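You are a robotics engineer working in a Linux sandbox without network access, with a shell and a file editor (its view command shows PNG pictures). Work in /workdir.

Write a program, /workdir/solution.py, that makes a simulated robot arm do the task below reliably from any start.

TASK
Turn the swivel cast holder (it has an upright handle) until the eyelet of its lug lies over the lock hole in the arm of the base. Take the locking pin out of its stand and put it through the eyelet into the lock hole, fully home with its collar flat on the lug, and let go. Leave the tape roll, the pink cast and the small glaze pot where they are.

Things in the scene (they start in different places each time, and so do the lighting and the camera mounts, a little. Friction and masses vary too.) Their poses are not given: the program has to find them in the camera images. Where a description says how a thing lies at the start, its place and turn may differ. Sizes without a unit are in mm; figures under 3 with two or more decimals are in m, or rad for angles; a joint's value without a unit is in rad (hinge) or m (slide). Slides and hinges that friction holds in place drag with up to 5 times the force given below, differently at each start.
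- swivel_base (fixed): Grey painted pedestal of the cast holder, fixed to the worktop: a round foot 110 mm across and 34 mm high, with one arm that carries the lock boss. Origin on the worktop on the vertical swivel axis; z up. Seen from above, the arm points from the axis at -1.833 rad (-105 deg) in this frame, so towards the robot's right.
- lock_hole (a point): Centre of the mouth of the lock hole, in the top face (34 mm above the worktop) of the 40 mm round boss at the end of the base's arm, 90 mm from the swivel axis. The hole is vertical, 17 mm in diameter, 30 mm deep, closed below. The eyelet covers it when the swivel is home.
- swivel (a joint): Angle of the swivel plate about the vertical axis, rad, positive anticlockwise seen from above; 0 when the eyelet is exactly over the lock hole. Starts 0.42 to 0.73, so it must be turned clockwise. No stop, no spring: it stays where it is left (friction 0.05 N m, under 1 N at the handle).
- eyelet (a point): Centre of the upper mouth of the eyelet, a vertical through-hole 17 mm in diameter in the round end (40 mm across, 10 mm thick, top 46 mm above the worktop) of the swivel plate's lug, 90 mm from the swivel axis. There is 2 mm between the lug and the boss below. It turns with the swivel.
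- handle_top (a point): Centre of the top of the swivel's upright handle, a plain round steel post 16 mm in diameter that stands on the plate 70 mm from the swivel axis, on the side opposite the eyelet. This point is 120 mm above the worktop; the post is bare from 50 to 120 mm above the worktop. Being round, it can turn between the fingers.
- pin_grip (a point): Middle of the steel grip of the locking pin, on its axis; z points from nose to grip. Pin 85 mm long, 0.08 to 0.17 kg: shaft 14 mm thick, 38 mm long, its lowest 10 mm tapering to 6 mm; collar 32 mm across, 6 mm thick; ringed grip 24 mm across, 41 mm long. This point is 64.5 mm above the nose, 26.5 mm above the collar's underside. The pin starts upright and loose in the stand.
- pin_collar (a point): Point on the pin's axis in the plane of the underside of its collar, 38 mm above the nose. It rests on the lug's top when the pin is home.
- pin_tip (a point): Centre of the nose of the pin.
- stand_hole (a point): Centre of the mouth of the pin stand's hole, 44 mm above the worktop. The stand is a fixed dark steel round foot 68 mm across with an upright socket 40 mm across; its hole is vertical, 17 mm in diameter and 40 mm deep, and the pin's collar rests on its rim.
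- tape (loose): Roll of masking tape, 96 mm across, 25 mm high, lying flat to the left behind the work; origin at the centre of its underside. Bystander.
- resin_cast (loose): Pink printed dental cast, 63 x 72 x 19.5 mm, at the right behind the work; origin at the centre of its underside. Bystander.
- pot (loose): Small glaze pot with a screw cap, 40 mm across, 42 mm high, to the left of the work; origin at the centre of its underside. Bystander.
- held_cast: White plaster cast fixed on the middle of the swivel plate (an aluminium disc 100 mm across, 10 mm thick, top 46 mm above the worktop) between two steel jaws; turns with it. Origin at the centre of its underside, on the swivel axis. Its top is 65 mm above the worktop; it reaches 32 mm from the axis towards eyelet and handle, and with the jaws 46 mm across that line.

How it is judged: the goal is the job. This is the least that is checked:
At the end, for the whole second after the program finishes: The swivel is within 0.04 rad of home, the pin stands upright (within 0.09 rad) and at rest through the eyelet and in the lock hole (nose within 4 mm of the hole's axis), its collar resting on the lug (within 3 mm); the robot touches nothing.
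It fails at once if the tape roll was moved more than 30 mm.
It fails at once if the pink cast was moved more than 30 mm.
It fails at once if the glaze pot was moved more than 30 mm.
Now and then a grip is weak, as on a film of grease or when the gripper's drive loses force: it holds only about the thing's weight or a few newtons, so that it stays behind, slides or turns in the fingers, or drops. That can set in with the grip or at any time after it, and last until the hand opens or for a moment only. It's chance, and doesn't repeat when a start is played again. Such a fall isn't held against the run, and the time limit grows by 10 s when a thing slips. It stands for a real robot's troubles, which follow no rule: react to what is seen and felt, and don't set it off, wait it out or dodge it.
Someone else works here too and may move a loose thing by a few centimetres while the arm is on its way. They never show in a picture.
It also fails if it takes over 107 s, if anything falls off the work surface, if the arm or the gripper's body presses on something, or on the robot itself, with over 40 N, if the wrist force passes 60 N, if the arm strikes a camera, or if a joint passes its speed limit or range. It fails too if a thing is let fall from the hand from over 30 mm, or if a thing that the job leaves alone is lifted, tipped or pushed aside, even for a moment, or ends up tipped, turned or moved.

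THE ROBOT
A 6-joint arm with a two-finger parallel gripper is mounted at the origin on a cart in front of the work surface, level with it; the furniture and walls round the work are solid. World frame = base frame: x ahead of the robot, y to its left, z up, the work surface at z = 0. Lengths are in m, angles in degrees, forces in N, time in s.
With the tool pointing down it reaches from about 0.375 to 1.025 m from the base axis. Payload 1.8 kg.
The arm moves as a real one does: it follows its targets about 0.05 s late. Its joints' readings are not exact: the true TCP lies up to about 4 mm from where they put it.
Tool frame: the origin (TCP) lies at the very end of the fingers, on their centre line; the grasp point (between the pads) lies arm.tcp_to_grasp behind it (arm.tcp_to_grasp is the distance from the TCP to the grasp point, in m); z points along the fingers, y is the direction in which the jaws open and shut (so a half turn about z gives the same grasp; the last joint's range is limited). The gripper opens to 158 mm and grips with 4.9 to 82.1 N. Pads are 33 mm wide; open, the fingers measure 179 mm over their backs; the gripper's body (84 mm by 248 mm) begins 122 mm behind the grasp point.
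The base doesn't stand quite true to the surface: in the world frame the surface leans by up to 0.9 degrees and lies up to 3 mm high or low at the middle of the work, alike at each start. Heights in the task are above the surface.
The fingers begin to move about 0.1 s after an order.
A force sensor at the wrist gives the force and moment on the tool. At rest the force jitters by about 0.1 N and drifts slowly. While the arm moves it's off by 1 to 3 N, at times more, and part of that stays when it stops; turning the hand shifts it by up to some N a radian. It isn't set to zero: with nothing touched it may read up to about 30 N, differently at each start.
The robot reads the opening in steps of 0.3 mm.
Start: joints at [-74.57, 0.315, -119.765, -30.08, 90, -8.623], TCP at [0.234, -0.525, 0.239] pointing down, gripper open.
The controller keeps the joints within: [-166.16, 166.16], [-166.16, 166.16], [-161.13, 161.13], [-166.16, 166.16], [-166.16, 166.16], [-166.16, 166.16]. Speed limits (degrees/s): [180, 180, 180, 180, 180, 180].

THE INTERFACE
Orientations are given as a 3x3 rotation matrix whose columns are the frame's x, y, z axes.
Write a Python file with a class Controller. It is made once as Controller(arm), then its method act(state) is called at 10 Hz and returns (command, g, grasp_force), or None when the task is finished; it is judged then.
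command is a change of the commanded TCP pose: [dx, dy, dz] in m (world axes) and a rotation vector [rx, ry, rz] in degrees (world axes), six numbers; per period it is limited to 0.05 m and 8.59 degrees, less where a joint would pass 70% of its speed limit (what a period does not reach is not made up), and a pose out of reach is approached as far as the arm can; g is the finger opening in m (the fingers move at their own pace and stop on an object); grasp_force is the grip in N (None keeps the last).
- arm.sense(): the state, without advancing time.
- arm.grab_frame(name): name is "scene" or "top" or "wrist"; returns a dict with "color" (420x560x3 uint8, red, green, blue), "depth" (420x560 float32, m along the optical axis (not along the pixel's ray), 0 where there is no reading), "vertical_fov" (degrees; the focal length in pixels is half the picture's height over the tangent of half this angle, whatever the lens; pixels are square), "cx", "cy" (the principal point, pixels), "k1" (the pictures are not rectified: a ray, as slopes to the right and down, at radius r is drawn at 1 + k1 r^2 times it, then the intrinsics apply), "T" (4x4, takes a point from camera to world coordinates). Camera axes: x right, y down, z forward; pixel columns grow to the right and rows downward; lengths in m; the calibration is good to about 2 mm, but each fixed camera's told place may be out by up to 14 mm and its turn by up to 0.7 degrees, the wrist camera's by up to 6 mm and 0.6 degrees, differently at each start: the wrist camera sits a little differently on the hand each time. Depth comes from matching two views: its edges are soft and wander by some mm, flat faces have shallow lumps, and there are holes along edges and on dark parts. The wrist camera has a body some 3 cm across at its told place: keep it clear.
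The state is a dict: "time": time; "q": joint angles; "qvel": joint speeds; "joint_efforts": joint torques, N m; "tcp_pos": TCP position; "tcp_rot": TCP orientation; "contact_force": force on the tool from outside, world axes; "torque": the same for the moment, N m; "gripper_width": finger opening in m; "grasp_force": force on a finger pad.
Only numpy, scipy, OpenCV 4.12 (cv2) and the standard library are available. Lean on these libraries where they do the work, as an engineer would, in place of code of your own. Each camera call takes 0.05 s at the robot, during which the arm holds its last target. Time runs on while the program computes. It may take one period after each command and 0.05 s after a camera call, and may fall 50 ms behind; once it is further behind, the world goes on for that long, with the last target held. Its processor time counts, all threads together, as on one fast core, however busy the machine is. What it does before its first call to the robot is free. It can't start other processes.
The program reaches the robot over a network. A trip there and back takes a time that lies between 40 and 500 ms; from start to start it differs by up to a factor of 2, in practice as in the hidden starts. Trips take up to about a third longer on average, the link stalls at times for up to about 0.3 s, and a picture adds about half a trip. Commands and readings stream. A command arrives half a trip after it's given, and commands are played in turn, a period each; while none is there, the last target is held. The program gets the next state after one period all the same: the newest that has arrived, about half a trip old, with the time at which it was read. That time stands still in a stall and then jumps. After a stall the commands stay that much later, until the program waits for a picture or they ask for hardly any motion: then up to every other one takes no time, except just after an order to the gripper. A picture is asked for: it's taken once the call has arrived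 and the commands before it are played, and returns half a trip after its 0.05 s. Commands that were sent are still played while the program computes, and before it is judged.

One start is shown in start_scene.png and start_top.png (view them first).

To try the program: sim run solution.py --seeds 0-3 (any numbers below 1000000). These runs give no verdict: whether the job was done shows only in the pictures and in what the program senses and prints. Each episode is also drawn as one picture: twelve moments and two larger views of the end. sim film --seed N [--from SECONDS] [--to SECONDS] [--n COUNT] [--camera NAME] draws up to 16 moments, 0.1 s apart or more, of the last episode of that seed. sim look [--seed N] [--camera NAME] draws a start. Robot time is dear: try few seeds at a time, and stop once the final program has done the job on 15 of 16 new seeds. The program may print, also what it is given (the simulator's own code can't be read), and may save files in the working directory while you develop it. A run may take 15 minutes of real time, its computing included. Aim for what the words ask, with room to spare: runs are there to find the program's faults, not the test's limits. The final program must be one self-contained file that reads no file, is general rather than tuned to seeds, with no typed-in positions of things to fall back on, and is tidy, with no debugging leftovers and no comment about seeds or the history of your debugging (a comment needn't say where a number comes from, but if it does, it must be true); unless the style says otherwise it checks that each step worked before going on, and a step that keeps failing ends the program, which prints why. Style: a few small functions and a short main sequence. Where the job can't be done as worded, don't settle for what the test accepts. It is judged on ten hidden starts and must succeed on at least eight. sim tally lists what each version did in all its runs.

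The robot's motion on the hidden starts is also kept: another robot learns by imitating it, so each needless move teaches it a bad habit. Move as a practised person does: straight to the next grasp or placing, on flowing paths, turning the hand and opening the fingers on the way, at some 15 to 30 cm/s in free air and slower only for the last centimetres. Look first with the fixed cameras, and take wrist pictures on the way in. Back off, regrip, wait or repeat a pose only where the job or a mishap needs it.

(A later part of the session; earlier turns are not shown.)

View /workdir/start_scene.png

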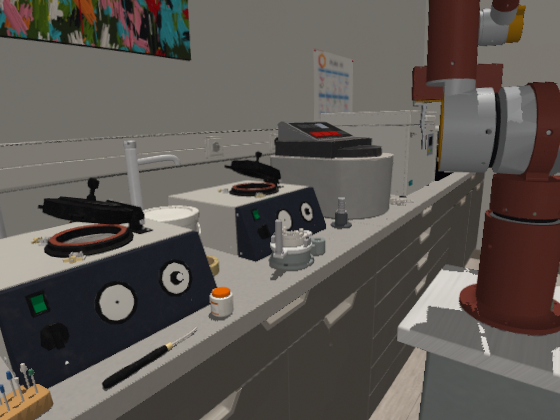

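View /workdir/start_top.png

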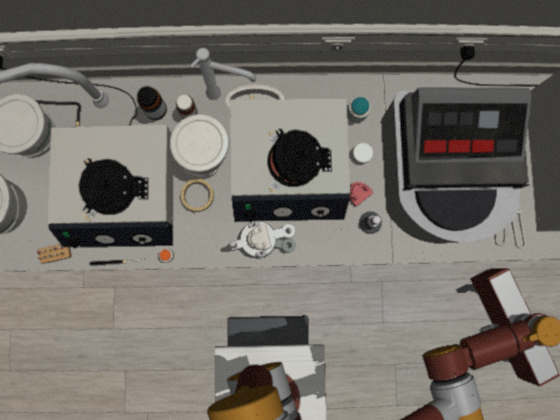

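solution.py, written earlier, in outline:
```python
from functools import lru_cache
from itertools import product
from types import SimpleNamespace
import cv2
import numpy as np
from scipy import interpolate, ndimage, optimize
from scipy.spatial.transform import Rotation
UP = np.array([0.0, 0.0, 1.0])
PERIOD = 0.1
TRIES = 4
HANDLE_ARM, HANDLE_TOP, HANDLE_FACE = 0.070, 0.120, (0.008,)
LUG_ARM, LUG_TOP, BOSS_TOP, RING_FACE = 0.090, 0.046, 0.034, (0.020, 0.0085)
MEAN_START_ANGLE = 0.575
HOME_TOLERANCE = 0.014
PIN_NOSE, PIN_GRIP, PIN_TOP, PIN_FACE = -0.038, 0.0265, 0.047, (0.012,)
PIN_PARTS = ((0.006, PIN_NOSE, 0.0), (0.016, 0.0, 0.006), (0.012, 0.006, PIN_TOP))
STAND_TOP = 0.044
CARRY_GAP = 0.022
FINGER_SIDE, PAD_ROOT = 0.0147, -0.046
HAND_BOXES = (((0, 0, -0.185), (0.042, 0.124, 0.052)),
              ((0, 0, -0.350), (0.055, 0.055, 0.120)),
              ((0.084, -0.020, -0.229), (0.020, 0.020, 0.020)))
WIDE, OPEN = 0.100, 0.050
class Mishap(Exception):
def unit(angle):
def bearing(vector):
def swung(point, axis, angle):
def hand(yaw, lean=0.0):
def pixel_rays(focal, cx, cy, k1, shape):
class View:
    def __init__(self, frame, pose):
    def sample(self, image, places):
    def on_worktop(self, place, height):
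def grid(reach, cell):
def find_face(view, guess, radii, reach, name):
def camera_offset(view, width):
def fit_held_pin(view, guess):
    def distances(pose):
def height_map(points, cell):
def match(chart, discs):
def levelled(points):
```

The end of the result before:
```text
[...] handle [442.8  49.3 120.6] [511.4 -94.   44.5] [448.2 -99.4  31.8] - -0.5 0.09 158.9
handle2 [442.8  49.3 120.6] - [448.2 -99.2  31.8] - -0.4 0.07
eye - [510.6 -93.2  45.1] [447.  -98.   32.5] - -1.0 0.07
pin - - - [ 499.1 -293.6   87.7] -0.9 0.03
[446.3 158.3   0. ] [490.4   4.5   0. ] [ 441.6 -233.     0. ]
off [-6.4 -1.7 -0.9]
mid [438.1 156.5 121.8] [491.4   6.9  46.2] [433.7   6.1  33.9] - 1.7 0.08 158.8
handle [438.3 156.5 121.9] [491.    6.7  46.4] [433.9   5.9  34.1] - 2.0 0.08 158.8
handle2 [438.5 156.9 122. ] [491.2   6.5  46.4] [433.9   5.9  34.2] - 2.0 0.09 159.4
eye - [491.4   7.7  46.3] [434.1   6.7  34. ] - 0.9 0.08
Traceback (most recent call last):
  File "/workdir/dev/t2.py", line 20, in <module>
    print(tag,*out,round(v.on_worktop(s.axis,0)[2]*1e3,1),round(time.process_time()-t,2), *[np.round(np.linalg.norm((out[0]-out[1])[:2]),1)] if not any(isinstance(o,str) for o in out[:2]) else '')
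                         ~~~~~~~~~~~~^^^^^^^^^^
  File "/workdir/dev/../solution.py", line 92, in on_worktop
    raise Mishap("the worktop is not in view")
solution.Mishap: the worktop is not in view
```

```bash
cd /workdir; cat >> solution.py <<'E'


# ---------------------------------------------------------------- moving

class Robot:
    """The arm and its commanded pose. Methods that take time are generators of commands."""

    def __init__(self, arm, state):
        self.arm, self.state = arm, state
        self.pos = state["tcp_pos"].copy()
        self.rot = hand(bearing(state["tcp_rot"][:, 0]))
        self.opening, self.grip = state["gripper_width"], 10.0
        self.free_force = state["contact_force"]
        frame = arm.grab_frame("wrist")
        tool = np.eye(4)
        tool[:3] = np.column_stack([state["tcp_rot"], state["tcp_pos"]])
        self.told_mount = np.linalg.inv(tool) @ frame["T"]
        self.mount = self.told_mount.copy()
        self.mount[:3, 3] += camera_offset(View(frame, self.told_mount), self.opening)
        if np.isnan(self.mount).any():
            raise Mishap("the wrist camera does not show the fingers")

    @property
    def force(self):
        return self.state["contact_force"] - self.free_force

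    def look(self):
        frame = self.arm.grab_frame("wrist")
        tool = frame["T"] @ np.linalg.inv(self.told_mount)
        view = View(frame, tool @ self.mount)
        view.tcp, view.tool = tool[:3, 3], Rotation.from_matrix(tool[:3, :3])
        return view

    def step(self, pos, rot):
        change = np.r_[pos - self.pos, (rot * self.rot.inv()).as_rotvec(degrees=True)]
        self.pos, self.rot = pos, rot
        yield change, self.opening, self.grip

    def follow(self, path, rot=None, speed=0.27, limit=25.0):
        """Run along a dense path with eased ends, turning the hand on the way; stop if it strikes."""
        length = np.r_[0, np.cumsum(np.linalg.norm(np.diff(path, axis=0), axis=1) + 1e-9)]
        middle = (length[1:] + length[:-1]) / 2
        pace = np.minimum(speed, np.sqrt(np.minimum(1.2 * middle, 0.7 * (length[-1] - middle))))
        clock = np.r_[0, np.cumsum(np.diff(length) / pace)]
        start = self.rot
        turn = np.zeros(3) if rot is None else (rot * start.inv()).as_rotvec()
        steps = int(max(clock[-1], np.linalg.norm(turn) / 0.9) / PERIOD) + 1
        for share in np.arange(1, steps + 1) / steps:
            if np.linalg.norm(self.force) > limit:
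                yield from self.step(self.state["tcp_pos"].copy(), self.rot)
                raise Mishap("the hand met something")
            pos = np.array([np.interp(share * clock[-1], clock, c) for c in path.T])
            yield from self.step(pos, Rotation.from_rotvec(turn * share ** 2 * (3 - 2 * share)) * start)

    def move(self, *points, **how):
        """A flowing curve to the last point, drawn towards the others."""
        curve = interpolate.BPoly(np.array([self.pos, *points])[:, None], [0, 1])
        yield from self.follow(curve(np.linspace(0, 1, 200)), **how)

    def fingers(self, opening, grip, done):
        """Order the fingers and wait until the state shows done; returns whether it did."""
        self.opening, self.grip = opening, grip
        for _ in range(15):
            yield from self.step(self.pos, self.rot)
            if done(self.state):
                return True
        return False

    def holds(self, width):
        return abs(self.state["gripper_width"] - width) < 0.004

    def close_on(self, width, grip, name):
        yield from self.fingers(0.0, grip, lambda s: s["gripper_width"] < width + 0.001)
        if not self.holds(width):
            raise Mishap(f"the fingers did not close on the {name}")

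    def let_go(self):
        if not (yield from self.fingers(OPEN, self.grip, lambda s: s["gripper_width"] > 0.034)):
            raise Mishap("the fingers did not open")


def clearance(obstacles, tcp, rot):
    local = rot.inv().apply(obstacles - tcp)
    return min(np.linalg.norm(np.maximum(np.abs(local - centre) - half, 0), axis=1).min()
               for centre, half in HAND_BOXES)


def clear_hand(scene, near, places, leans=(0.0,)):
    """The hand's turn closest to near that keeps it clear of the surroundings at the TCP's places(rot)."""
    obstacles = scene.obstacles[np.linalg.norm(scene.obstacles - places(near)[0], axis=1) < 0.36]
    options = [hand(yaw, lean) for yaw, lean in product(np.radians(np.arange(-160, 121, 5)), leans)]
    options.sort(key=lambda rot: (rot * near.inv()).magnitude())
    for wanted in (0.025, 0.015, 0.008):
        for rot in options:
            if all(clearance(obstacles, tcp, rot) > wanted for tcp in places(rot)):
                return rot
    raise Mishap("there is no room for the hand")


# ---------------------------------------------------------------- the job

def locate_holder(view, scene):
    """Replace the rough places by those in a wrist picture."""
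    handle = find_face(view, view.on_worktop(scene.handle, HANDLE_TOP), HANDLE_FACE, 0.04, "handle")
    shift = (handle - scene.handle) * [1, 1, 0]
    eyelet = find_face(view, view.on_worktop(scene.eyelet + shift, LUG_TOP), RING_FACE, 0.035, "eyelet")
    if abs(np.linalg.norm((handle - eyelet)[:2]) - HANDLE_ARM - LUG_ARM) > 0.005:
        raise Mishap("the handle and the eyelet do not fit together")
    if scene.hole is None:
        axis = (LUG_ARM * handle + HANDLE_ARM * eyelet) / (HANDLE_ARM + LUG_ARM)
        guess = view.on_worktop(swung(eyelet, axis, -MEAN_START_ANGLE), BOSS_TOP)
        scene.hole = find_face(view, guess, RING_FACE, 0.022, "lock hole")
        shift = (axis - scene.axis) * [1, 1, 0]
        scene.axis, scene.stand, scene.obstacles = axis, scene.stand + shift, scene.obstacles + shift
    scene.handle, scene.eyelet = handle, eyelet


def angle_to_home(scene):
    angle = bearing(scene.hole - scene.axis) - bearing(scene.eyelet - scene.axis)
    return (angle + np.pi) % (2 * np.pi) - np.pi


def turn_swivel(robot, scene):
    """Take the handle and swing it until the eyelet is seen over the lock hole."""
    robot.opening = WIDE
    above = (0.75 * scene.handle + 0.25 * scene.axis) * [1, 1, 0] + (HANDLE_TOP + 0.045) * UP
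    rot = hand(bearing(scene.eyelet - scene.axis)) if scene.hole is None else robot.rot
    yield from robot.move((robot.pos + above) / 2 + [0.03, 0, 0.02], above, rot=rot)
    locate_holder(robot.look(), scene)

    grasp = scene.handle - 0.026 * UP
    ends = [grasp, swung(grasp, scene.axis, angle_to_home(scene))]
    rot = clear_hand(scene, hand(bearing(scene.hole - scene.axis) + 0.65), lambda _: ends)
    robot.opening = OPEN
    yield from robot.move(grasp + 0.06 * UP, grasp + 0.04 * UP, grasp, rot=rot)
    yield from robot.close_on(2 * HANDLE_FACE[0], 12.0, "handle")
    for _ in range(TRIES):
        angle = angle_to_home(scene)
        arc = np.array([swung(robot.pos, scene.axis, a) for a in np.linspace(0, angle, 40)])
        yield from robot.follow(arc, speed=0.08)
        scene.handle, expected = swung(scene.handle, scene.axis, angle), swung(scene.eyelet, scene.axis, angle)
        scene.eyelet = find_face(robot.look(), expected, RING_FACE, 0.02, "eyelet")
        print("swivel off home by", angle_to_home(scene))
        if abs(angle_to_home(scene)) < HOME_TOLERANCE:
            yield from robot.let_go()
            return
    raise Mishap("the swivel does not stay at home")


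def take_pin(robot, scene):
    """Grasp the pin in its stand."""
    to_tcp = (PIN_GRIP - robot.arm.tcp_to_grasp) * UP
    grasp = scene.stand + STAND_TOP * UP + to_tcp
    rot = clear_hand(scene, robot.rot, lambda _: [grasp])
    above = grasp + 0.07 * UP
    yield from robot.move(robot.pos + 0.07 * UP, above + 0.03 * UP, above, rot=rot)
    view = robot.look()
    top = find_face(view, view.on_worktop(scene.stand, STAND_TOP + PIN_TOP), PIN_FACE, 0.025, "pin")
    grasp = top - PIN_TOP * UP + to_tcp
    yield from robot.move(grasp + 0.06 * UP, grasp + 0.04 * UP, grasp)
    yield from robot.close_on(2 * PIN_FACE[0], 25.0, "pin")
    return to_tcp


def insert_pin(robot, scene, to_tcp):
    seat = scene.eyelet + to_tcp
    rot = clear_hand(scene, robot.rot, lambda _: [seat])
    above = seat + (CARRY_GAP - PIN_NOSE) * UP
    lift = robot.pos * [1, 1, 0] + (above[2] + 0.01) * UP
    yield from robot.move(robot.pos + 0.04 * UP, speed=0.15)
    yield from robot.move(lift, lift, above + 0.01 * UP, above, rot=rot)
    view = robot.look()
    eyelet = find_face(view, scene.eyelet, RING_FACE, 0.008, "eyelet")
    print("eyelet moved", eyelet - scene.eyelet)
    seat = eyelet + to_tcp
    yield from robot.move(seat + 0.055 * UP, seat + 0.045 * UP, seat + 0.003 * UP, speed=0.05)
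    for _ in range(14):
        yield from robot.step(robot.pos - 0.0005 * UP, robot.rot)
    for _ in range(6):
        yield from robot.step(robot.pos, robot.rot)
    yield from robot.let_go()
    yield from robot.move(robot.pos + 0.06 * UP)
    top = find_face(robot.look(), eyelet + PIN_TOP * UP, PIN_FACE, 0.008, "pin")
    print("pin", top - eyelet)


def main(robot):
    scene = survey(robot.arm.grab_frame("top"))
    yield from turn_swivel(robot, scene)
    to_tcp = yield from take_pin(robot, scene)
    yield from insert_pin(robot, scene, to_tcp)


class Controller:
    def __init__(self, arm):
        self.arm, self.robot, self.job = arm, None, None

    def act(self, state):
        try:
            if self.robot is None:
                self.robot = Robot(self.arm, state)
                self.job = main(self.robot)
            self.robot.state = state
            return next(self.job, None)
        except Mishap as why:
            print("Giving up:", why)
            return None
E
cat > dev/hook.py <<'E'

import pickle as _pk, time as _t, traceback as _tb
np.set_printoptions(precision=4,suppress=True,linewidth=200)
_C=Controller
class _Arm:
    def __init__(s,a,L): s.a=a;s.L=L;s.tcp_to_grasp=a.tcp_to_grasp
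    def sense(s): return s.a.sense()
    def grab_frame(s,n):
        f=s.a.grab_frame(n); s.L['fr'].append((n,len(s.L['log']),f)); return f
class Controller(_C):
    def __init__(s,arm):
        s.L=dict(fr=[],log=[]); _C.__init__(s,_Arm(arm,s.L)); s.name='/workdir/dev/logs/%d.pkl'%(_t.time()*1000%1e9)
    def act(s,st):
        try: r=_C.act(s,st)
        except Exception: print(_tb.format_exc()); r=None
        g=s.job; 
        while g is not None and getattr(g,'gi_yieldfrom',None) is not None and g.gi_yieldfrom.__name__ not in('step','follow'): g=g.gi_yieldfrom
        R=s.robot
        s.L['log'].append((st,None if R is None else R.pos.copy(),r,'' if g is None else g.__name__))
        if r is None:
            if R is not None: s.L['mount']=(R.told_mount,R.mount)
            _pk.dump(s.L,open(s.name,'wb')); print(s.name)
        return r
E
cat > dev/go.sh <<'E'
#!/bin/bash
cd /workdir; cat solution.py dev/hook.py $2 > dev/run.py; sim run dev/run.py --seeds $1
E
cat > dev/lg.py <<'E'
import pickle,sys,numpy as np
np.set_printoptions(precision=1,suppress=True,linewidth=200,floatmode='fixed')
L=pickle.load(open(sys.argv[1],'rb'));a=float(sys.argv[2]) if len(sys.argv)>2 else 0;b=float(sys.argv[3]) if len(sys.argv)>3 else 999
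f0=L['log'][0][0]['contact_force'];fr={i:k for k,(n,i,f) in enumerate(L['fr'])}
for i,(st,p,r,nm) in enumerate(L['log']):
    if a<=st['time']<=b: print('%.2f'%st['time'],st['tcp_pos']*1e3,p*1e3,st['contact_force']-f0,'w%.1f g%.0f'%(st['gripper_width']*1e3,st['grasp_force']),nm,'PIC%d'%fr[i] if i in fr else '')
E
mkdir -p dev/logs; chmod +x dev/go.sh; dev/go.sh 4-5
```

```text
seed 4: ran (10.04 s, 0.21 s of it while the program computed)
  peaks (forces smoothed over 0.04 s; joint_speed as a share of its limit): {'wrist_N': 12.14, 'joint_speed': 0.22}
  printed:
    swivel off home by -0.05002822700956955
    swivel off home by 0.016248462177731238
    swivel off home by 0.023300134815499973
    swivel off home by 0.023297627355583828
    Giving up: the swivel does not stay at home
    /workdir/dev/logs/216081306.pkl
seed 5: ran (23.61 s, 0.07 s of it while the program computed)
  peaks (forces smoothed over 0.04 s; joint_speed as a share of its limit): {'wrist_N': 39.98, 'joint_speed': 0.23}
  printed:
    swivel off home by -0.03189649351327617
    swivel off home by 0.002828890379475979
    eyelet moved [-0.0006  0.0006 -0.0006]
    pin [ 0.002  -0.0004  0.0471]
    /workdir/dev/logs/216081305.pkl
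seed 4 drawn, picture: /workdir/pics/film_9_4.png
seed 5 drawn, picture: /workdir/pics/film_9_5.png
2 run
```

```bash
cd /workdir/dev; python3 lg.py logs/216081306.pkl 4; echo; python3 lg.py logs/216081305.pkl 4.5
```

```bash
cd /workdir/dev; cat > fr.py <<'E'
import pickle,sys,numpy as np,cv2
ims=[]
for p in sys.argv[1:]:
    L=pickle.load(open(p,'rb'))
    ims+=[f['color'][:340,130:470,::-1] for n,i,f in L['fr'][2:]]
while len(ims)%5: ims.append(ims[0]*0)
cv2.imwrite('a.png',np.vstack([np.hstack(ims[i:i+5]) for i in range(0,len(ims),5)]))
E
python3 fr.py logs/216081306.pkl logs/216081305.pkl
```

View /workdir/dev/a.png

```text
4.38 [441.1  36.4 166.4] [442.2  44.9 154.8] [-0.0 -0.2  0.1] w100.1 g0 move 
4.48 [441.1  36.5 166.4] [442.8  47.8 140.5] [-0.1 -0.1 -0.1] w100.1 g0 move 
4.58 [441.8  36.5 166.4] [443.0  48.8 124.9] [-0.6 -0.3  0.2] w100.1 g0 move 
4.67 [443.0  38.2 165.0] [443.0  49.0 112.7] [ 0.3  1.0 -0.8] w89.8 g0 move 
4.78 [448.0  41.7 161.3] [443.0  49.0 103.8] [ 0.7 -0.5  3.1] w58.9 g0 move 
4.87 [448.3  44.6 149.4] [443.0  49.0  98.2] [1.8 2.1 1.8] w51.6 g0 move 
4.97 [446.9  46.2 130.9] [443.0  49.0  95.9] [ 0.1  0.5 -0.3] w50.0 g0 move 
5.06 [446.3  46.4 119.2] [443.0  49.0  95.9] [-0.5  1.2 -1.2] w50.0 g0 fingers 
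5.17 [446.9  46.6 108.8] [443.0  49.0  95.9] [0.3 1.1 0.4] w50.0 g0 fingers 
5.22 [447.0  46.1 105.1] [443.0  49.0  95.9] [ 1.0 -0.3 -1.1] w50.0 g0 fingers 
5.37 [445.0  46.1  98.4] [443.0  49.0  95.9] [-1.0 -1.0 -0.7] w50.0 g0 fingers 
5.47 [444.7  46.3  97.8] [443.0  49.0  95.9] [-0.1 -0.9  0.0] w47.9 g0 fingers 
5.55 [444.5  46.6  97.6] [443.0  49.0  95.9] [ 0.2 -0.2 -0.2] w31.5 g0 fingers 
5.67 [444.1  46.8  97.4] [446.7  50.6  95.9] [-0.6 -0.0  1.9] w15.9 g12 turn_swivel 
5.74 [444.1  46.8  97.4] [453.8  53.1  95.9] [ 0.5 -0.2  0.7] w15.9 g12 turn_swivel 
5.86 [444.1  46.8  97.4] [461.3  54.8  95.9] [ 1.6 -0.3 -0.2] w15.9 g12 turn_swivel 
5.94 [444.1  46.8  97.4] [469.0  55.7  95.9] [ 2.1 -0.1 -0.2] w15.9 g12 turn_swivel 
6.07 [444.2  46.9  97.3] [476.6  55.7  95.9] [-4.8 -2.5  9.6] w15.9 g12 turn_swivel 
6.17 [450.3  50.1  97.3] [484.2  54.8  95.9] [-5.6 -0.4  9.7] w15.9 g12 turn_swivel 
6.28 [457.9  52.9  97.3] [489.8  53.7  95.9] [-6.7  0.8  9.5] w15.9 g12 turn_swivel 
6.38 [465.4  54.5  97.1] [492.3  53.0  95.9] [-6.3  1.6  7.8] w15.9 g12 turn_swivel 
6.48 [473.7  55.1  96.9] [494.3  52.4  95.9] [-6.6  2.2  6.0] w15.9 g12 turn_swivel PIC3
6.99 [490.5  53.4  96.7] [495.6  51.9  95.9] [-4.0  1.0  3.0] w15.9 g12 turn_swivel 
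7.08 [490.8  53.4  96.7] [494.6  52.3  95.9] [-5.4  1.1  4.0] w15.9 g12 turn_swivel PIC4
7.60 [494.1  52.8  96.6] [493.7  52.6  95.9] [-7.9  0.5  7.3] w15.9 g12 turn_swivel PIC5
8.10 [494.1  52.8  96.6] [493.0  52.8  95.9] [-7.9  0.5  7.3] w15.9 g12 turn_swivel 
8.22 [494.1  52.8  96.6] [493.0  52.8  95.9] [-7.9  0.6  7.3] w15.9 g12 main PIC6

5.09 [447.7 138.4 166.3] [442.5 149.4 157.5] [0.1 0.3 0.1] w100.1 g0 move 
5.17 [447.7 138.3 166.2] [439.4 154.7 143.6] [ 0.0 -0.1 -0.1] w100.1 g0 move 
5.28 [448.1 138.4 166.6] [438.5 156.4 127.6] [ 0.1 -0.1  0.3] w100.1 g0 move 
5.41 [448.1 138.4 166.5] [438.3 156.7 114.9] [ 0.1 -0.0 -0.1] w100.1 g0 move 
5.49 [448.8 140.0 166.9] [438.3 156.8 105.7] [ 0.3 -0.2 -0.3] w99.0 g0 move 
5.60 [449.1 146.2 165.0] [438.3 156.8  99.9] [2.0 0.4 1.1] w74.5 g0 move 
5.70 [444.9 152.1 152.1] [438.3 156.8  97.5] [1.5 0.4 0.8] w53.8 g0 move 
5.79 [442.0 154.7 137.8] [438.3 156.8  97.5] [-0.0  1.0  1.3] w50.6 g0 fingers 
5.87 [441.5 154.7 126.1] [438.3 156.8  97.5] [-0.4 -1.3 -0.1] w50.0 g0 fingers 
5.97 [440.8 154.9 113.7] [438.3 156.8  97.5] [-0.7 -0.8 -0.6] w50.0 g0 fingers 
6.11 [441.0 154.8 103.5] [438.3 156.8  97.5] [ 0.1 -0.7 -0.5] w50.0 g0 fingers 
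6.14 [440.7 155.2 101.8] [438.3 156.8  97.5] [ 0.4  1.0 -0.8] w50.0 g0 fingers 
6.24 [439.9 155.0  99.4] [438.3 156.8  97.5] [ 0.1  0.5 -0.6] w50.0 g0 fingers 
6.39 [439.6 154.7  99.2] [438.3 156.8  97.5] [ 0.2 -0.3 -0.2] w29.3 g0 fingers 
6.49 [439.3 154.8  99.1] [441.5 157.9  97.5] [-0.0 -0.2  0.6] w15.9 g13 turn_swivel 
6.55 [439.3 154.8  99.1] [448.2 159.5  97.5] [ 0.8  0.1 -0.1] w15.9 g12 turn_swivel 
6.65 [439.3 154.8  99.1] [455.2 160.5  97.5] [1.2 0.1 0.2] w15.9 g12 turn_swivel 
6.73 [439.3 154.8  99.1] [462.3 160.7  97.5] [1.4 0.1 0.2] w15.9 g12 turn_swivel 
6.88 [439.3 154.8  99.1] [469.4 160.3  97.5] [2.1 0.3 0.1] w15.9 g12 turn_swivel 
6.97 [439.3 154.8  99.1] [476.2 159.2  97.5] [2.0 0.2 0.3] w15.9 g12 turn_swivel 
7.07 [440.6 155.3  98.9] [480.9 158.0  97.5] [-6.6 -2.1 11.4] w15.9 g12 turn_swivel 
7.18 [448.3 158.3  99.1] [483.1 157.3  97.5] [-6.4  1.2  9.2] w15.9 g12 turn_swivel 
7.31 [457.3 160.5  99.2] [484.3 156.9  97.5] [-6.0  2.1  7.7] w15.9 g12 turn_swivel PIC3
8.03 [481.1 160.3  99.3] [485.2 156.6  97.5] [-2.7  1.6  5.4] w15.9 g12 turn_swivel 
8.10 [481.1 160.4  99.3] [485.2 156.6  97.5] [-2.9  1.5  5.4] w15.9 g12 fingers PIC4
8.97 [482.9 160.0  99.3] [485.2 156.6  97.5] [-4.1  1.6  6.7] w15.9 g12 fingers 
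9.07 [482.9 160.0  99.3] [485.2 156.6  97.5] [-4.0  1.6  6.7] w15.9 g12 fingers 
9.12 [482.9 160.0  99.3] [485.2 156.6  97.5] [-4.0  1.7  6.8] w15.9 g12 fingers 
9.22 [482.9 160.0  99.3] [485.2 156.6  97.5] [-4.0  1.6  6.6] w15.9 g12 fingers 
9.28 [482.9 160.0  99.3] [485.2 156.6  97.5] [-4.0  1.6  6.6] w15.9 g12 fingers 
9.48 [482.8 157.6  98.3] [485.1 156.2 101.4] [-0.5 -0.0 -0.2] w46.0 g0 move 
9.54 [484.0 156.8  98.7] [484.6 152.2 109.7] [ 0.3 -0.6 -0.1] w49.0 g0 move 
9.64 [484.8 155.9  98.9] [483.2 141.2 119.4] [ 0.1 -0.3  0.2] w49.8 g0 move 
9.78 [485.3 155.0  98.9] [480.8 123.0 128.1] [ 0.2 -0.2  0.0] w50.0 g0 move 
9.87 [485.5 154.6  98.9] [477.7  99.0 135.4] [0.1 0.1 0.2] w50.0 g0 move 
9.97 [485.2 154.4  98.7] [474.4  73.9 140.6] [0.1 0.2 0.2] w50.0 g0 move 
10.07 [482.7 153.2 100.1] [471.1  48.5 144.4] [-0.0  1.3 -1.7] w50.0 g0 move 
10.18 [483.8 147.1 112.7] [467.7  22.9 147.2] [1.1 3.4 0.7] w50.0 g0 move 
10.24 [483.9 139.6 119.6] [464.4  -2.7 149.1] [-0.3 -0.8 -0.5] w50.0 g0 move 
10.37 [485.3 117.2 134.3] [461.1 -28.3 150.4] [0.1 1.5 1.8] w50.0 g0 move 
10.47 [481.7  92.2 141.1] [457.7 -54.0 151.1] [-0.0  0.7 -0.3] w50.0 g0 move 
10.57 [478.1  66.6 146.1] [454.4 -79.7 151.2] [-0.8 -0.4  0.5] w50.0 g0 move 
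10.68 [475.2  41.8 149.8] [ 451.0 -105.4  150.8] [-0.3 -3.2  0.6] w50.0 g0 move 
10.78 [471.4  18.3 151.6] [ 447.7 -131.0  149.8] [ 0.4 -3.9 -0.9] w50.0 g0 move 
10.88 [468.4  -6.2 153.9] [ 444.5 -155.4  148.1] [-0.7 -0.6  0.2] w50.0 g0 move 
10.94 [466.3 -23.6 154.8] [ 441.7 -176.6  146.1] [ 0.6 -0.0  0.0] w50.0 g0 move 
11.07 [461.6 -58.2 155.9] [ 439.4 -194.5  143.6] [0.7 0.6 0.6] w50.0 g0 move 
11.18 [457.1 -86.1 155.7] [ 437.5 -209.2  140.9] [ 0.4 -0.3 -0.9] w50.0 g0 move 
11.28 [ 452.0 -110.9  155.2] [ 436.0 -220.5  137.8] [-0.9  1.1 -0.1] w50.0 g0 move 
11.38 [ 446.4 -133.2  152.3] [ 435.0 -228.3  134.5] [-0.8  0.2 -1.0] w50.0 g0 move 
11.48 [ 442.6 -159.3  150.4] [ 434.5 -232.3  131.1] [-1.0 -0.7  0.4] w50.0 g0 move 
11.58 [ 440.2 -180.2  148.5] [ 434.4 -232.9  129.0] [0.4 0.1 0.0] w50.0 g0 move 
11.68 [ 437.8 -197.6  145.9] [ 435.7 -231.4  126.3] [ 0.2 -1.4  0.7] w50.0 g0 move PIC5
12.45 [ 435.8 -235.6  131.2] [ 438.2 -228.6  117.9] [ 0.1 -0.0 -0.1] w50.0 g0 move 
12.56 [ 435.7 -235.6  131.1] [ 439.9 -226.7  103.2] [-0.1  0.1 -0.2] w50.0 g0 move 
12.66 [ 435.8 -235.8  131.2] [ 440.5 -226.1   87.4] [-0.0 -0.3  0.1] w50.0 g0 move 
12.75 [ 435.8 -235.7  131.1] [ 440.6 -225.9   75.0] [ 0.2 -0.1  0.0] w50.0 g0 move 
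12.83 [ 436.0 -235.8  130.9] [ 440.6 -225.9   65.9] [-0.2  0.2  0.7] w50.0 g0 move 
12.93 [ 437.5 -236.3  127.4] [ 440.6 -225.9   60.2] [-0.5 -1.8  1.6] w50.0 g0 move 
13.01 [ 437.9 -232.9  119.6] [ 440.6 -225.9   57.9] [ 1.1  0.2 -1.7] w50.0 g0 move 
13.16 [ 441.5 -232.4  105.3] [ 440.6 -225.9   57.9] [-0.5 -0.3  0.0] w50.0 g0 fingers 
13.20 [ 440.7 -230.9   97.2] [ 440.6 -225.9   57.9] [-0.6  0.8 -2.3] w50.0 g0 fingers 
13.28 [ 439.4 -229.3   83.1] [ 440.6 -225.9   57.9] [-0.9  0.7 -1.9] w50.0 g0 fingers 
13.46 [ 440.1 -229.5   65.7] [ 440.6 -225.9   57.9] [ 0.8  0.4 -0.2] w50.0 g0 fingers 
13.54 [ 440.1 -229.4   61.2] [ 440.6 -225.9   57.9] [-0.3 -0.4  0.2] w50.0 g0 fingers 
13.65 [ 440.7 -228.9   59.0] [ 440.6 -225.9   57.9] [ 0.3 -0.2 -0.2] w50.0 g0 fingers 
13.75 [ 441.3 -228.6   59.4] [ 440.6 -225.9   57.9] [ 0.5 -0.3  0.5] w43.6 g0 fingers 
13.83 [ 441.2 -228.3   59.1] [ 440.6 -225.9   61.2] [-0.6 -0.3  0.8] w23.4 g27 move 
13.94 [ 441.3 -228.1   59.2] [ 440.6 -225.9   70.2] [ 0.1 -0.2 -0.4] w23.4 g25 move 
14.04 [ 441.3 -228.1   59.2] [ 440.6 -225.9   81.9] [ 0.3 -0.4  0.1] w23.4 g25 move 
14.14 [ 441.3 -228.0   59.2] [ 440.6 -225.9   90.6] [ 0.1 -0.3  1.0] w23.4 g25 move 
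14.23 [ 441.3 -228.0   59.2] [ 440.6 -225.9   95.9] [ 0.4 -0.4  1.0] w23.4 g25 move 
14.36 [ 441.2 -228.0   59.2] [ 440.6 -225.9   97.9] [ 0.8 -0.6 -0.1] w23.4 g25 move 
14.46 [ 440.8 -227.3   62.0] [ 440.6 -225.9  101.5] [ 3.1 -1.3 -2.7] w23.4 g25 move 
14.56 [ 440.6 -226.6   71.5] [ 440.6 -225.0  110.3] [ 4.8 -1.9 -1.2] w23.4 g25 move 
14.66 [ 440.6 -227.1   83.6] [ 440.3 -216.1  121.0] [ 2.3 -1.3  0.3] w23.4 g25 move 
14.76 [ 439.1 -226.7   91.2] [ 439.7 -197.3  126.7] [-0.4 -0.5 -0.3] w23.4 g25 move 
14.85 [ 438.8 -226.2   95.5] [ 439.0 -172.9  129.4] [-0.5 -0.3 -0.7] w23.4 g25 move 
14.95 [ 440.0 -226.8   98.5] [ 438.2 -147.3  130.6] [ 0.9 -0.1 -1.1] w23.4 g25 move 
15.01 [ 439.3 -226.8   99.7] [ 437.4 -121.7  131.1] [-0.4  0.0 -1.5] w23.4 g25 move 
15.14 [ 439.2 -226.0  109.5] [436.6 -96.1 131.0] [ 0.0 -0.7 -1.7] w23.4 g25 move 
15.24 [ 440.6 -218.9  121.7] [435.9 -72.2 130.5] [-1.3 -0.6 -0.5] w23.4 g25 move 
15.26 [ 440.9 -217.2  123.6] [435.2 -51.4 129.9] [-2.2 -1.2 -1.1] w23.4 g25 move 
15.44 [ 443.0 -178.9  134.6] [434.7 -33.8 129.0] [-0.1  0.4 -1.4] w23.4 g25 move 
15.53 [ 441.7 -154.9  135.2] [434.3 -19.3 128.1] [-0.7  1.2 -1.8] w23.4 g25 move 
15.63 [ 441.2 -129.1  136.0] [433.9  -8.0 127.0] [-0.1 -0.8 -1.6] w23.4 g25 move 
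15.74 [ 440.3 -101.2  135.9] [433.7   0.1 125.8] [-0.1  0.5 -1.8] w23.4 g25 move 
15.85 [439.5 -75.1 135.5] [433.5   5.0 124.5] [ 0.8 -0.7 -1.2] w23.4 g25 move 
15.93 [439.0 -59.1 134.9] [433.5   6.4 123.3] [-0.7 -0.0 -1.0] w23.4 g25 move 
16.01 [438.1 -43.2 133.9] [433.2   6.7 120.4] [-0.2  0.3 -0.9] w23.4 g25 move PIC6
16.85 [434.0   4.1 125.0] [433.0   6.8 115.6] [ 0.0 -0.1 -0.9] w23.4 g25 move 
16.90 [434.1   4.1 125.0] [433.0   6.9 110.8] [ 0.1 -0.2 -0.7] w23.4 g25 move 
17.00 [434.0   4.1 124.9] [432.9   7.0 106.0] [ 0.0 -0.0 -0.9] w23.4 g25 move 
17.15 [434.0   4.1 124.8] [432.9   7.0 101.3] [ 0.1 -0.3 -0.9] w23.4 g25 move 
17.25 [434.5   4.0 123.0] [432.9   7.0  96.5] [ 0.9 -0.2  0.1] w23.4 g25 move 
17.33 [433.8   4.4 118.7] [432.9   7.0  91.7] [0.4 0.5 0.1] w23.4 g25 move 
17.45 [433.0   4.5 112.3] [432.9   7.0  86.9] [-0.1  0.5 -1.0] w23.4 g25 move 
17.55 [433.3   4.6 107.8] [432.9   7.0  82.2] [ 0.5 -0.1 -0.1] w23.4 g25 move 
17.65 [432.9   4.8 105.7] [432.9   7.0  77.4] [-1.8 -0.2 -0.4] w23.4 g25 move 
17.75 [434.4   4.2 102.1] [432.9   7.0  72.6] [ 0.5 -1.1 -1.7] w23.4 g25 move 
17.83 [433.1   4.9  97.1] [432.9   7.0  68.0] [-0.6 -0.0 -1.8] w23.4 g25 move 
17.88 [433.1   4.7  95.0] [432.9   7.0  65.7] [ 0.0 -1.3 -1.5] w23.4 g25 move 
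18.05 [433.5   4.9  86.9] [432.9   7.0  65.2] [ 0.5  0.6 -0.4] w23.4 g25 insert_pin 
18.13 [433.5   4.7  82.9] [432.9   7.0  64.7] [-0.0 -0.5 -0.9] w23.4 g25 insert_pin 
18.23 [433.7   4.7  78.3] [432.9   7.0  64.2] [-0.1 -0.4 -0.8] w23.4 g25 insert_pin 
18.35 [433.7   4.8  72.8] [432.9   7.0  63.7] [ 0.3  0.3 -0.6] w23.4 g25 insert_pin 
18.43 [433.6   4.9  69.0] [432.9   7.0  63.2] [ 1.9  0.0 -1.5] w23.4 g25 insert_pin 
18.52 [433.7   5.0  67.1] [432.9   7.0  62.7] [ 1.6 -0.2 -1.3] w23.4 g25 insert_pin 
18.62 [433.7   5.0  66.7] [432.9   7.0  62.2] [ 0.6  0.0 -0.6] w23.4 g25 insert_pin 
18.74 [433.7   4.9  66.4] [432.9   7.0  61.7] [ 0.8 -0.2 -0.6] w23.4 g25 insert_pin 
18.84 [433.7   4.9  65.9] [432.9   7.0  61.2] [ 1.0 -0.2 -0.7] w23.4 g25 insert_pin 
18.95 [433.6   5.0  65.3] [432.9   7.0  60.7] [ 1.1 -0.0 -0.7] w23.4 g25 insert_pin 
19.05 [433.6   5.0  64.8] [432.9   7.0  60.2] [ 1.1 -0.1 -0.7] w23.4 g25 insert_pin 
19.13 [433.6   5.0  64.3] [432.9   7.0  59.7] [ 1.2 -0.1 -0.6] w23.4 g25 insert_pin 
19.25 [433.8   4.8  64.0] [432.9   7.0  59.2] [-1.0 -0.0  4.2] w23.4 g25 insert_pin 
19.33 [434.3   4.7  63.9] [432.9   7.0  58.7] [-1.6  0.1  6.7] w23.4 g25 insert_pin 
19.40 [434.7   4.6  63.9] [432.9   7.0  58.7] [-1.9  0.2  8.5] w23.4 g25 insert_pin 
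19.55 [435.7   4.4  63.9] [432.9   7.0  58.7] [-1.7 -0.0 10.7] w23.4 g25 insert_pin 
19.62 [436.0   4.3  63.9] [432.9   7.0  58.7] [-4.5  0.7 15.5] w23.4 g25 insert_pin 
19.72 [436.2   4.2  63.8] [432.9   7.0  58.7] [-9.4  1.4 23.9] w23.4 g25 insert_pin 
19.83 [436.4   4.1  63.7] [432.9   7.0  58.7] [-14.8   2.2  33.4] w23.4 g25 insert_pin 
19.93 [436.7   4.0  63.6] [432.9   7.0  58.7] [-16.7   2.4  37.7] w23.4 g25 insert_pin 
20.01 [436.7   4.0  63.7] [432.9   7.0  58.7] [-16.3   2.1  36.0] w23.4 g25 fingers 
20.04 [436.7   4.0  63.7] [432.9   7.0  58.7] [-16.1   2.1  36.1] w23.4 g25 fingers 
20.14 [436.7   4.0  63.7] [432.9   7.0  58.7] [-16.1   2.1  35.8] w23.4 g25 fingers 
20.35 [436.7   4.0  63.7] [432.9   7.0  58.7] [-16.1   2.2  35.9] w23.4 g25 fingers 
20.44 [436.7   4.0  63.7] [432.9   7.0  58.7] [-16.1   2.3  35.8] w23.4 g25 fingers 
20.54 [436.7   4.0  63.7] [432.9   7.0  58.7] [-16.0   2.2  36.0] w23.4 g25 fingers 
20.65 [433.6   4.5  60.4] [432.9   7.0  61.7] [-1.1 -1.7 -3.0] w35.5 g0 move 
20.70 [433.0   5.3  60.2] [432.9   7.0  69.4] [-0.8  0.0 -1.2] w44.9 g0 move 
20.80 [433.5   4.6  60.4] [432.9   7.0  81.8] [-0.4 -1.1 -0.2] w49.5 g0 move 
20.90 [433.5   4.6  60.3] [432.9   7.0  94.8] [ 0.2 -1.3  0.1] w50.0 g0 move 
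21.04 [433.2   4.8  60.0] [432.9   7.0 105.0] [-0.2 -0.6 -0.1] w50.0 g0 move 
21.15 [432.8   5.0  59.9] [432.9   7.0 112.3] [ 1.4 -0.8  0.7] w50.0 g0 move 
21.24 [428.6   5.9  59.9] [432.9   7.0 116.9] [ 0.9  0.9 -1.7] w50.0 g0 move 
21.34 [428.5   6.1  68.4] [432.9   7.0 118.7] [1.8 1.6 0.2] w50.0 g0 move 
21.45 [429.4   6.1  83.0] [432.9   7.0 118.7] [ 1.0  0.8 -0.4] w50.0 g0 main PIC7
```

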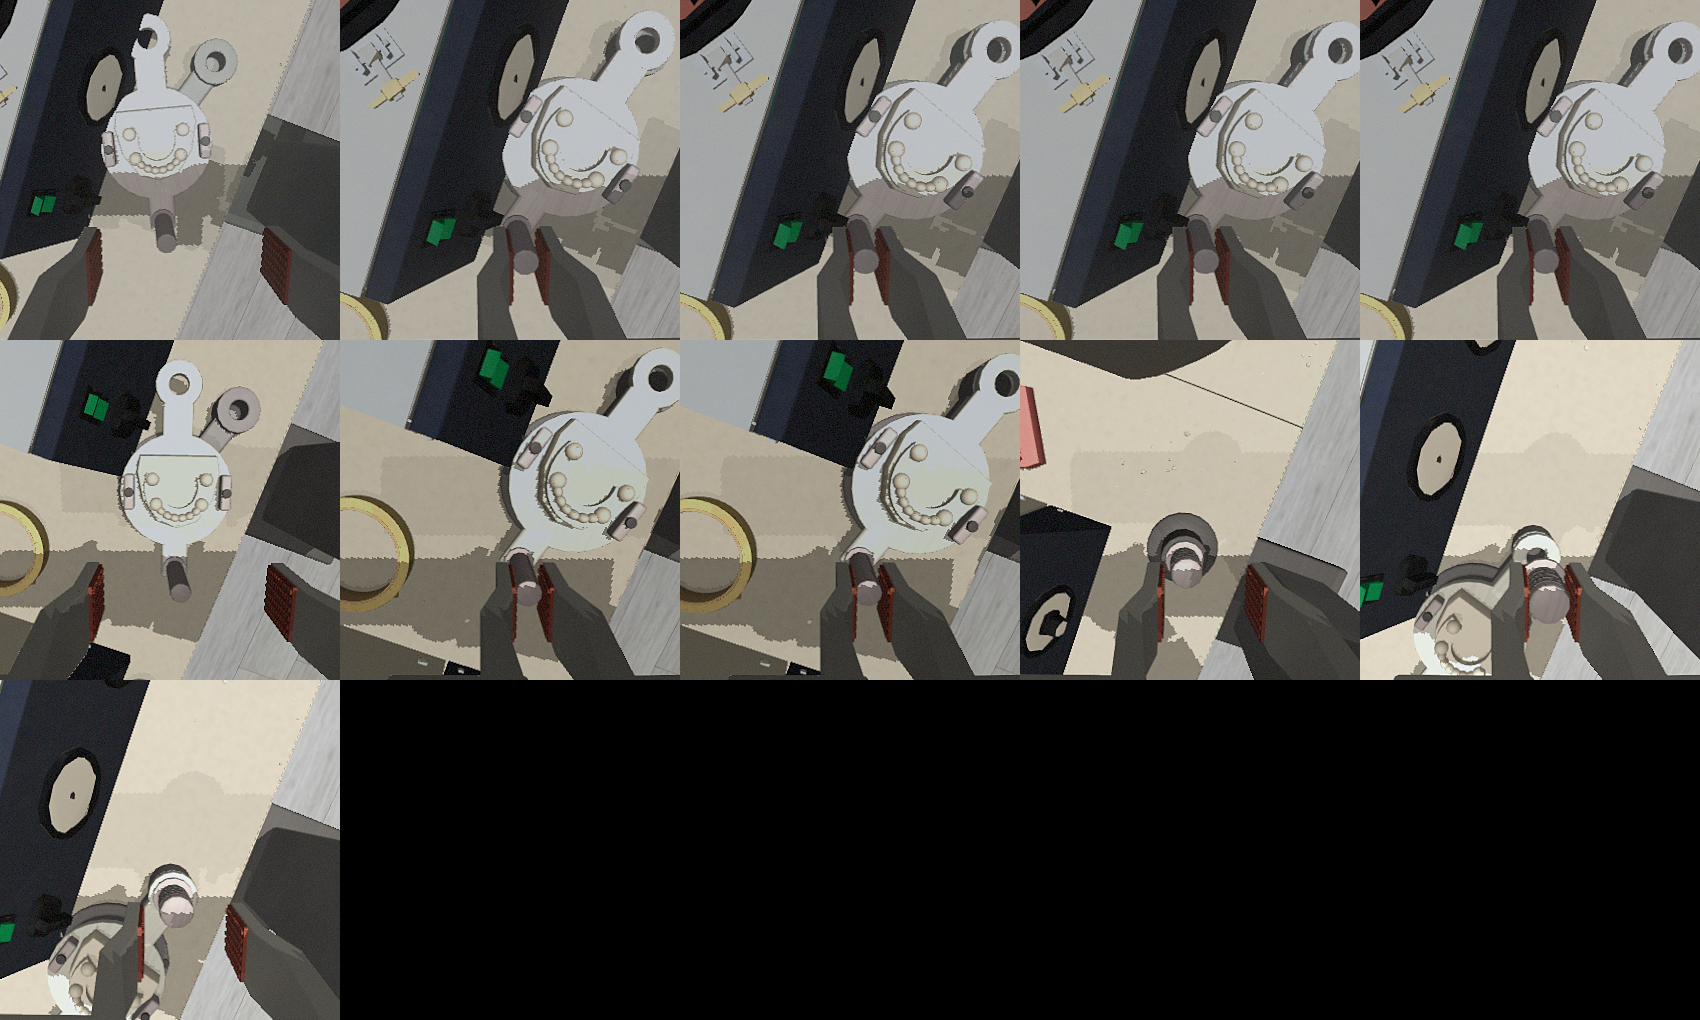

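```bash
cd /workdir/dev; cat > t3.py <<'E'
import sys;sys.path.insert(0,'..')
from solution import *
import pickle,glob,time
np.set_printoptions(precision=1,suppress=True,linewidth=200)
def view(L,k):
    f=L['fr'][k][2];tm,m=L['mount'];tool=f['T']@np.linalg.inv(tm);v=View(f,tool@m);v.tcp,v.tool=tool[:3,3],Rotation.from_matrix(tool[:3,:3]);return v
if __name__=='__main__':
  for p in sorted(glob.glob('logs/*.pkl')):
    L=pickle.load(open(p,'rb'));s=survey(L['fr'][1][2]);v=view(L,2);a0=s.axis.copy()
    pl=find_face(v,v.on_worktop(s.axis,LUG_TOP),(.05,),.04,'plate');locate_holder(v,s)
    print('plate',pl*1e3,'axis',s.axis*1e3,'r',*[np.linalg.norm((q-pl)[:2])*1e3 for q in(s.handle,s.eyelet,s.hole)],bearing(pl-s.handle)-bearing(s.eyelet-pl),np.degrees(bearing(s.hole-pl)))
    P=v.points
    for y in np.arange(-.1,.12,.02):
        print('%.2f'%y,np.array([np.percentile(q,1) if len(q:=P[(abs(P[:,1]-y)<.01)&(abs(P[:,2]-z)<.003)&(P[:,0]>.51),0]) else 0 for z in(.08,.09,.1,.11,.12,.13,.14)])*1e3)
  L=pickle.load(open('logs/216081305.pkl','rb'));v=view(L,6)
  pts,dist=fit_held_pin(v,None)
  r=optimize.least_squares(dist,[0,.015,0],loss='cauchy',f_scale=.001,x_scale=[.001,.001,.02]);print(r.x*[1e3,1e3,57.3],len(pts),(abs(r.fun)<.0015).sum())
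  P=v.tool.inv().apply(v.xyz.reshape(-1,3)-v.tcp);P=P[np.isfinite(P).all(1)]
  im=np.full((800,1200,3),255,np.uint8)
  for q in P[(abs(P[:,1])<.005)&(abs(P[:,0])<.04)&(abs(P[:,2])<.07)]: cv2.circle(im,(int(300+q[0]*6e3),int(400+q[2]*6e3)),1,(0,0,255))
  for q in P[(abs(P[:,1])<.05)&(abs(P[:,0])<.04)&(abs(P[:,2]+.02)<.025)]: cv2.circle(im,(int(900+q[1]*6e3),int(400+q[2]*6e3)),1,(0,0,255))
  for rr,lo,hi in PIN_PARTS: cv2.rectangle(im,(int(300-rr*6e3),int(400+(.015-hi)*6e3)),(int(300+rr*6e3),int(400+(.015-lo)*6e3)),(0,0,0))
  cv2.imwrite('a.png',im)
  f=L['fr'][6][2]['color'][160:320,250:370,::-1];cv2.imwrite('b.png',cv2.resize(f,None,fx=5,fy=5,interpolation=cv2.INTER_CUBIC))
E
python3 t3.py
```

View /workdir/dev/a.png

View /workdir/dev/b.png

```text
plate [461.6  92.6  49.3] axis [461.4  91.1  90.5] r 68.29128173423493 90.91933891906396 90.7856387243695 0.01742714798910261 -107.92251891054596
-0.10 [0. 0. 0. 0. 0. 0. 0.]
-0.08 [0. 0. 0. 0. 0. 0. 0.]
-0.06 [0. 0. 0. 0. 0. 0. 0.]
-0.04 [0. 0. 0. 0. 0. 0. 0.]
-0.02 [0. 0. 0. 0. 0. 0. 0.]
0.00 [528.7 533.6 538.4 543.2   0.    0.    0. ]
0.02 [529.6 532.9 537.6 541.8 546.  550.  556.9]
0.04 [510.5 513.4 534.2 536.2 540.  549.7 570.7]
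0.06 [514.5 514.5 534.2 535.4 539.8 548.4 564.1]
0.08 [528.4 533.5 536.8 540.9 545.6 549.2 562.6]
0.10 [528.8 533.6 538.1 541.1 546.5 550.2 570.3]
Traceback (most recent call last):
  File "/workdir/dev/t3.py", line 10, in <module>
    pl=find_face(v,v.on_worktop(s.axis,LUG_TOP),(.05,),.04,'plate');locate_holder(v,s)
  File "/workdir/dev/../solution.py", line 116, in find_face
    raise Mishap(f"cannot see the {name}")
solution.Mishap: cannot see the plate
```

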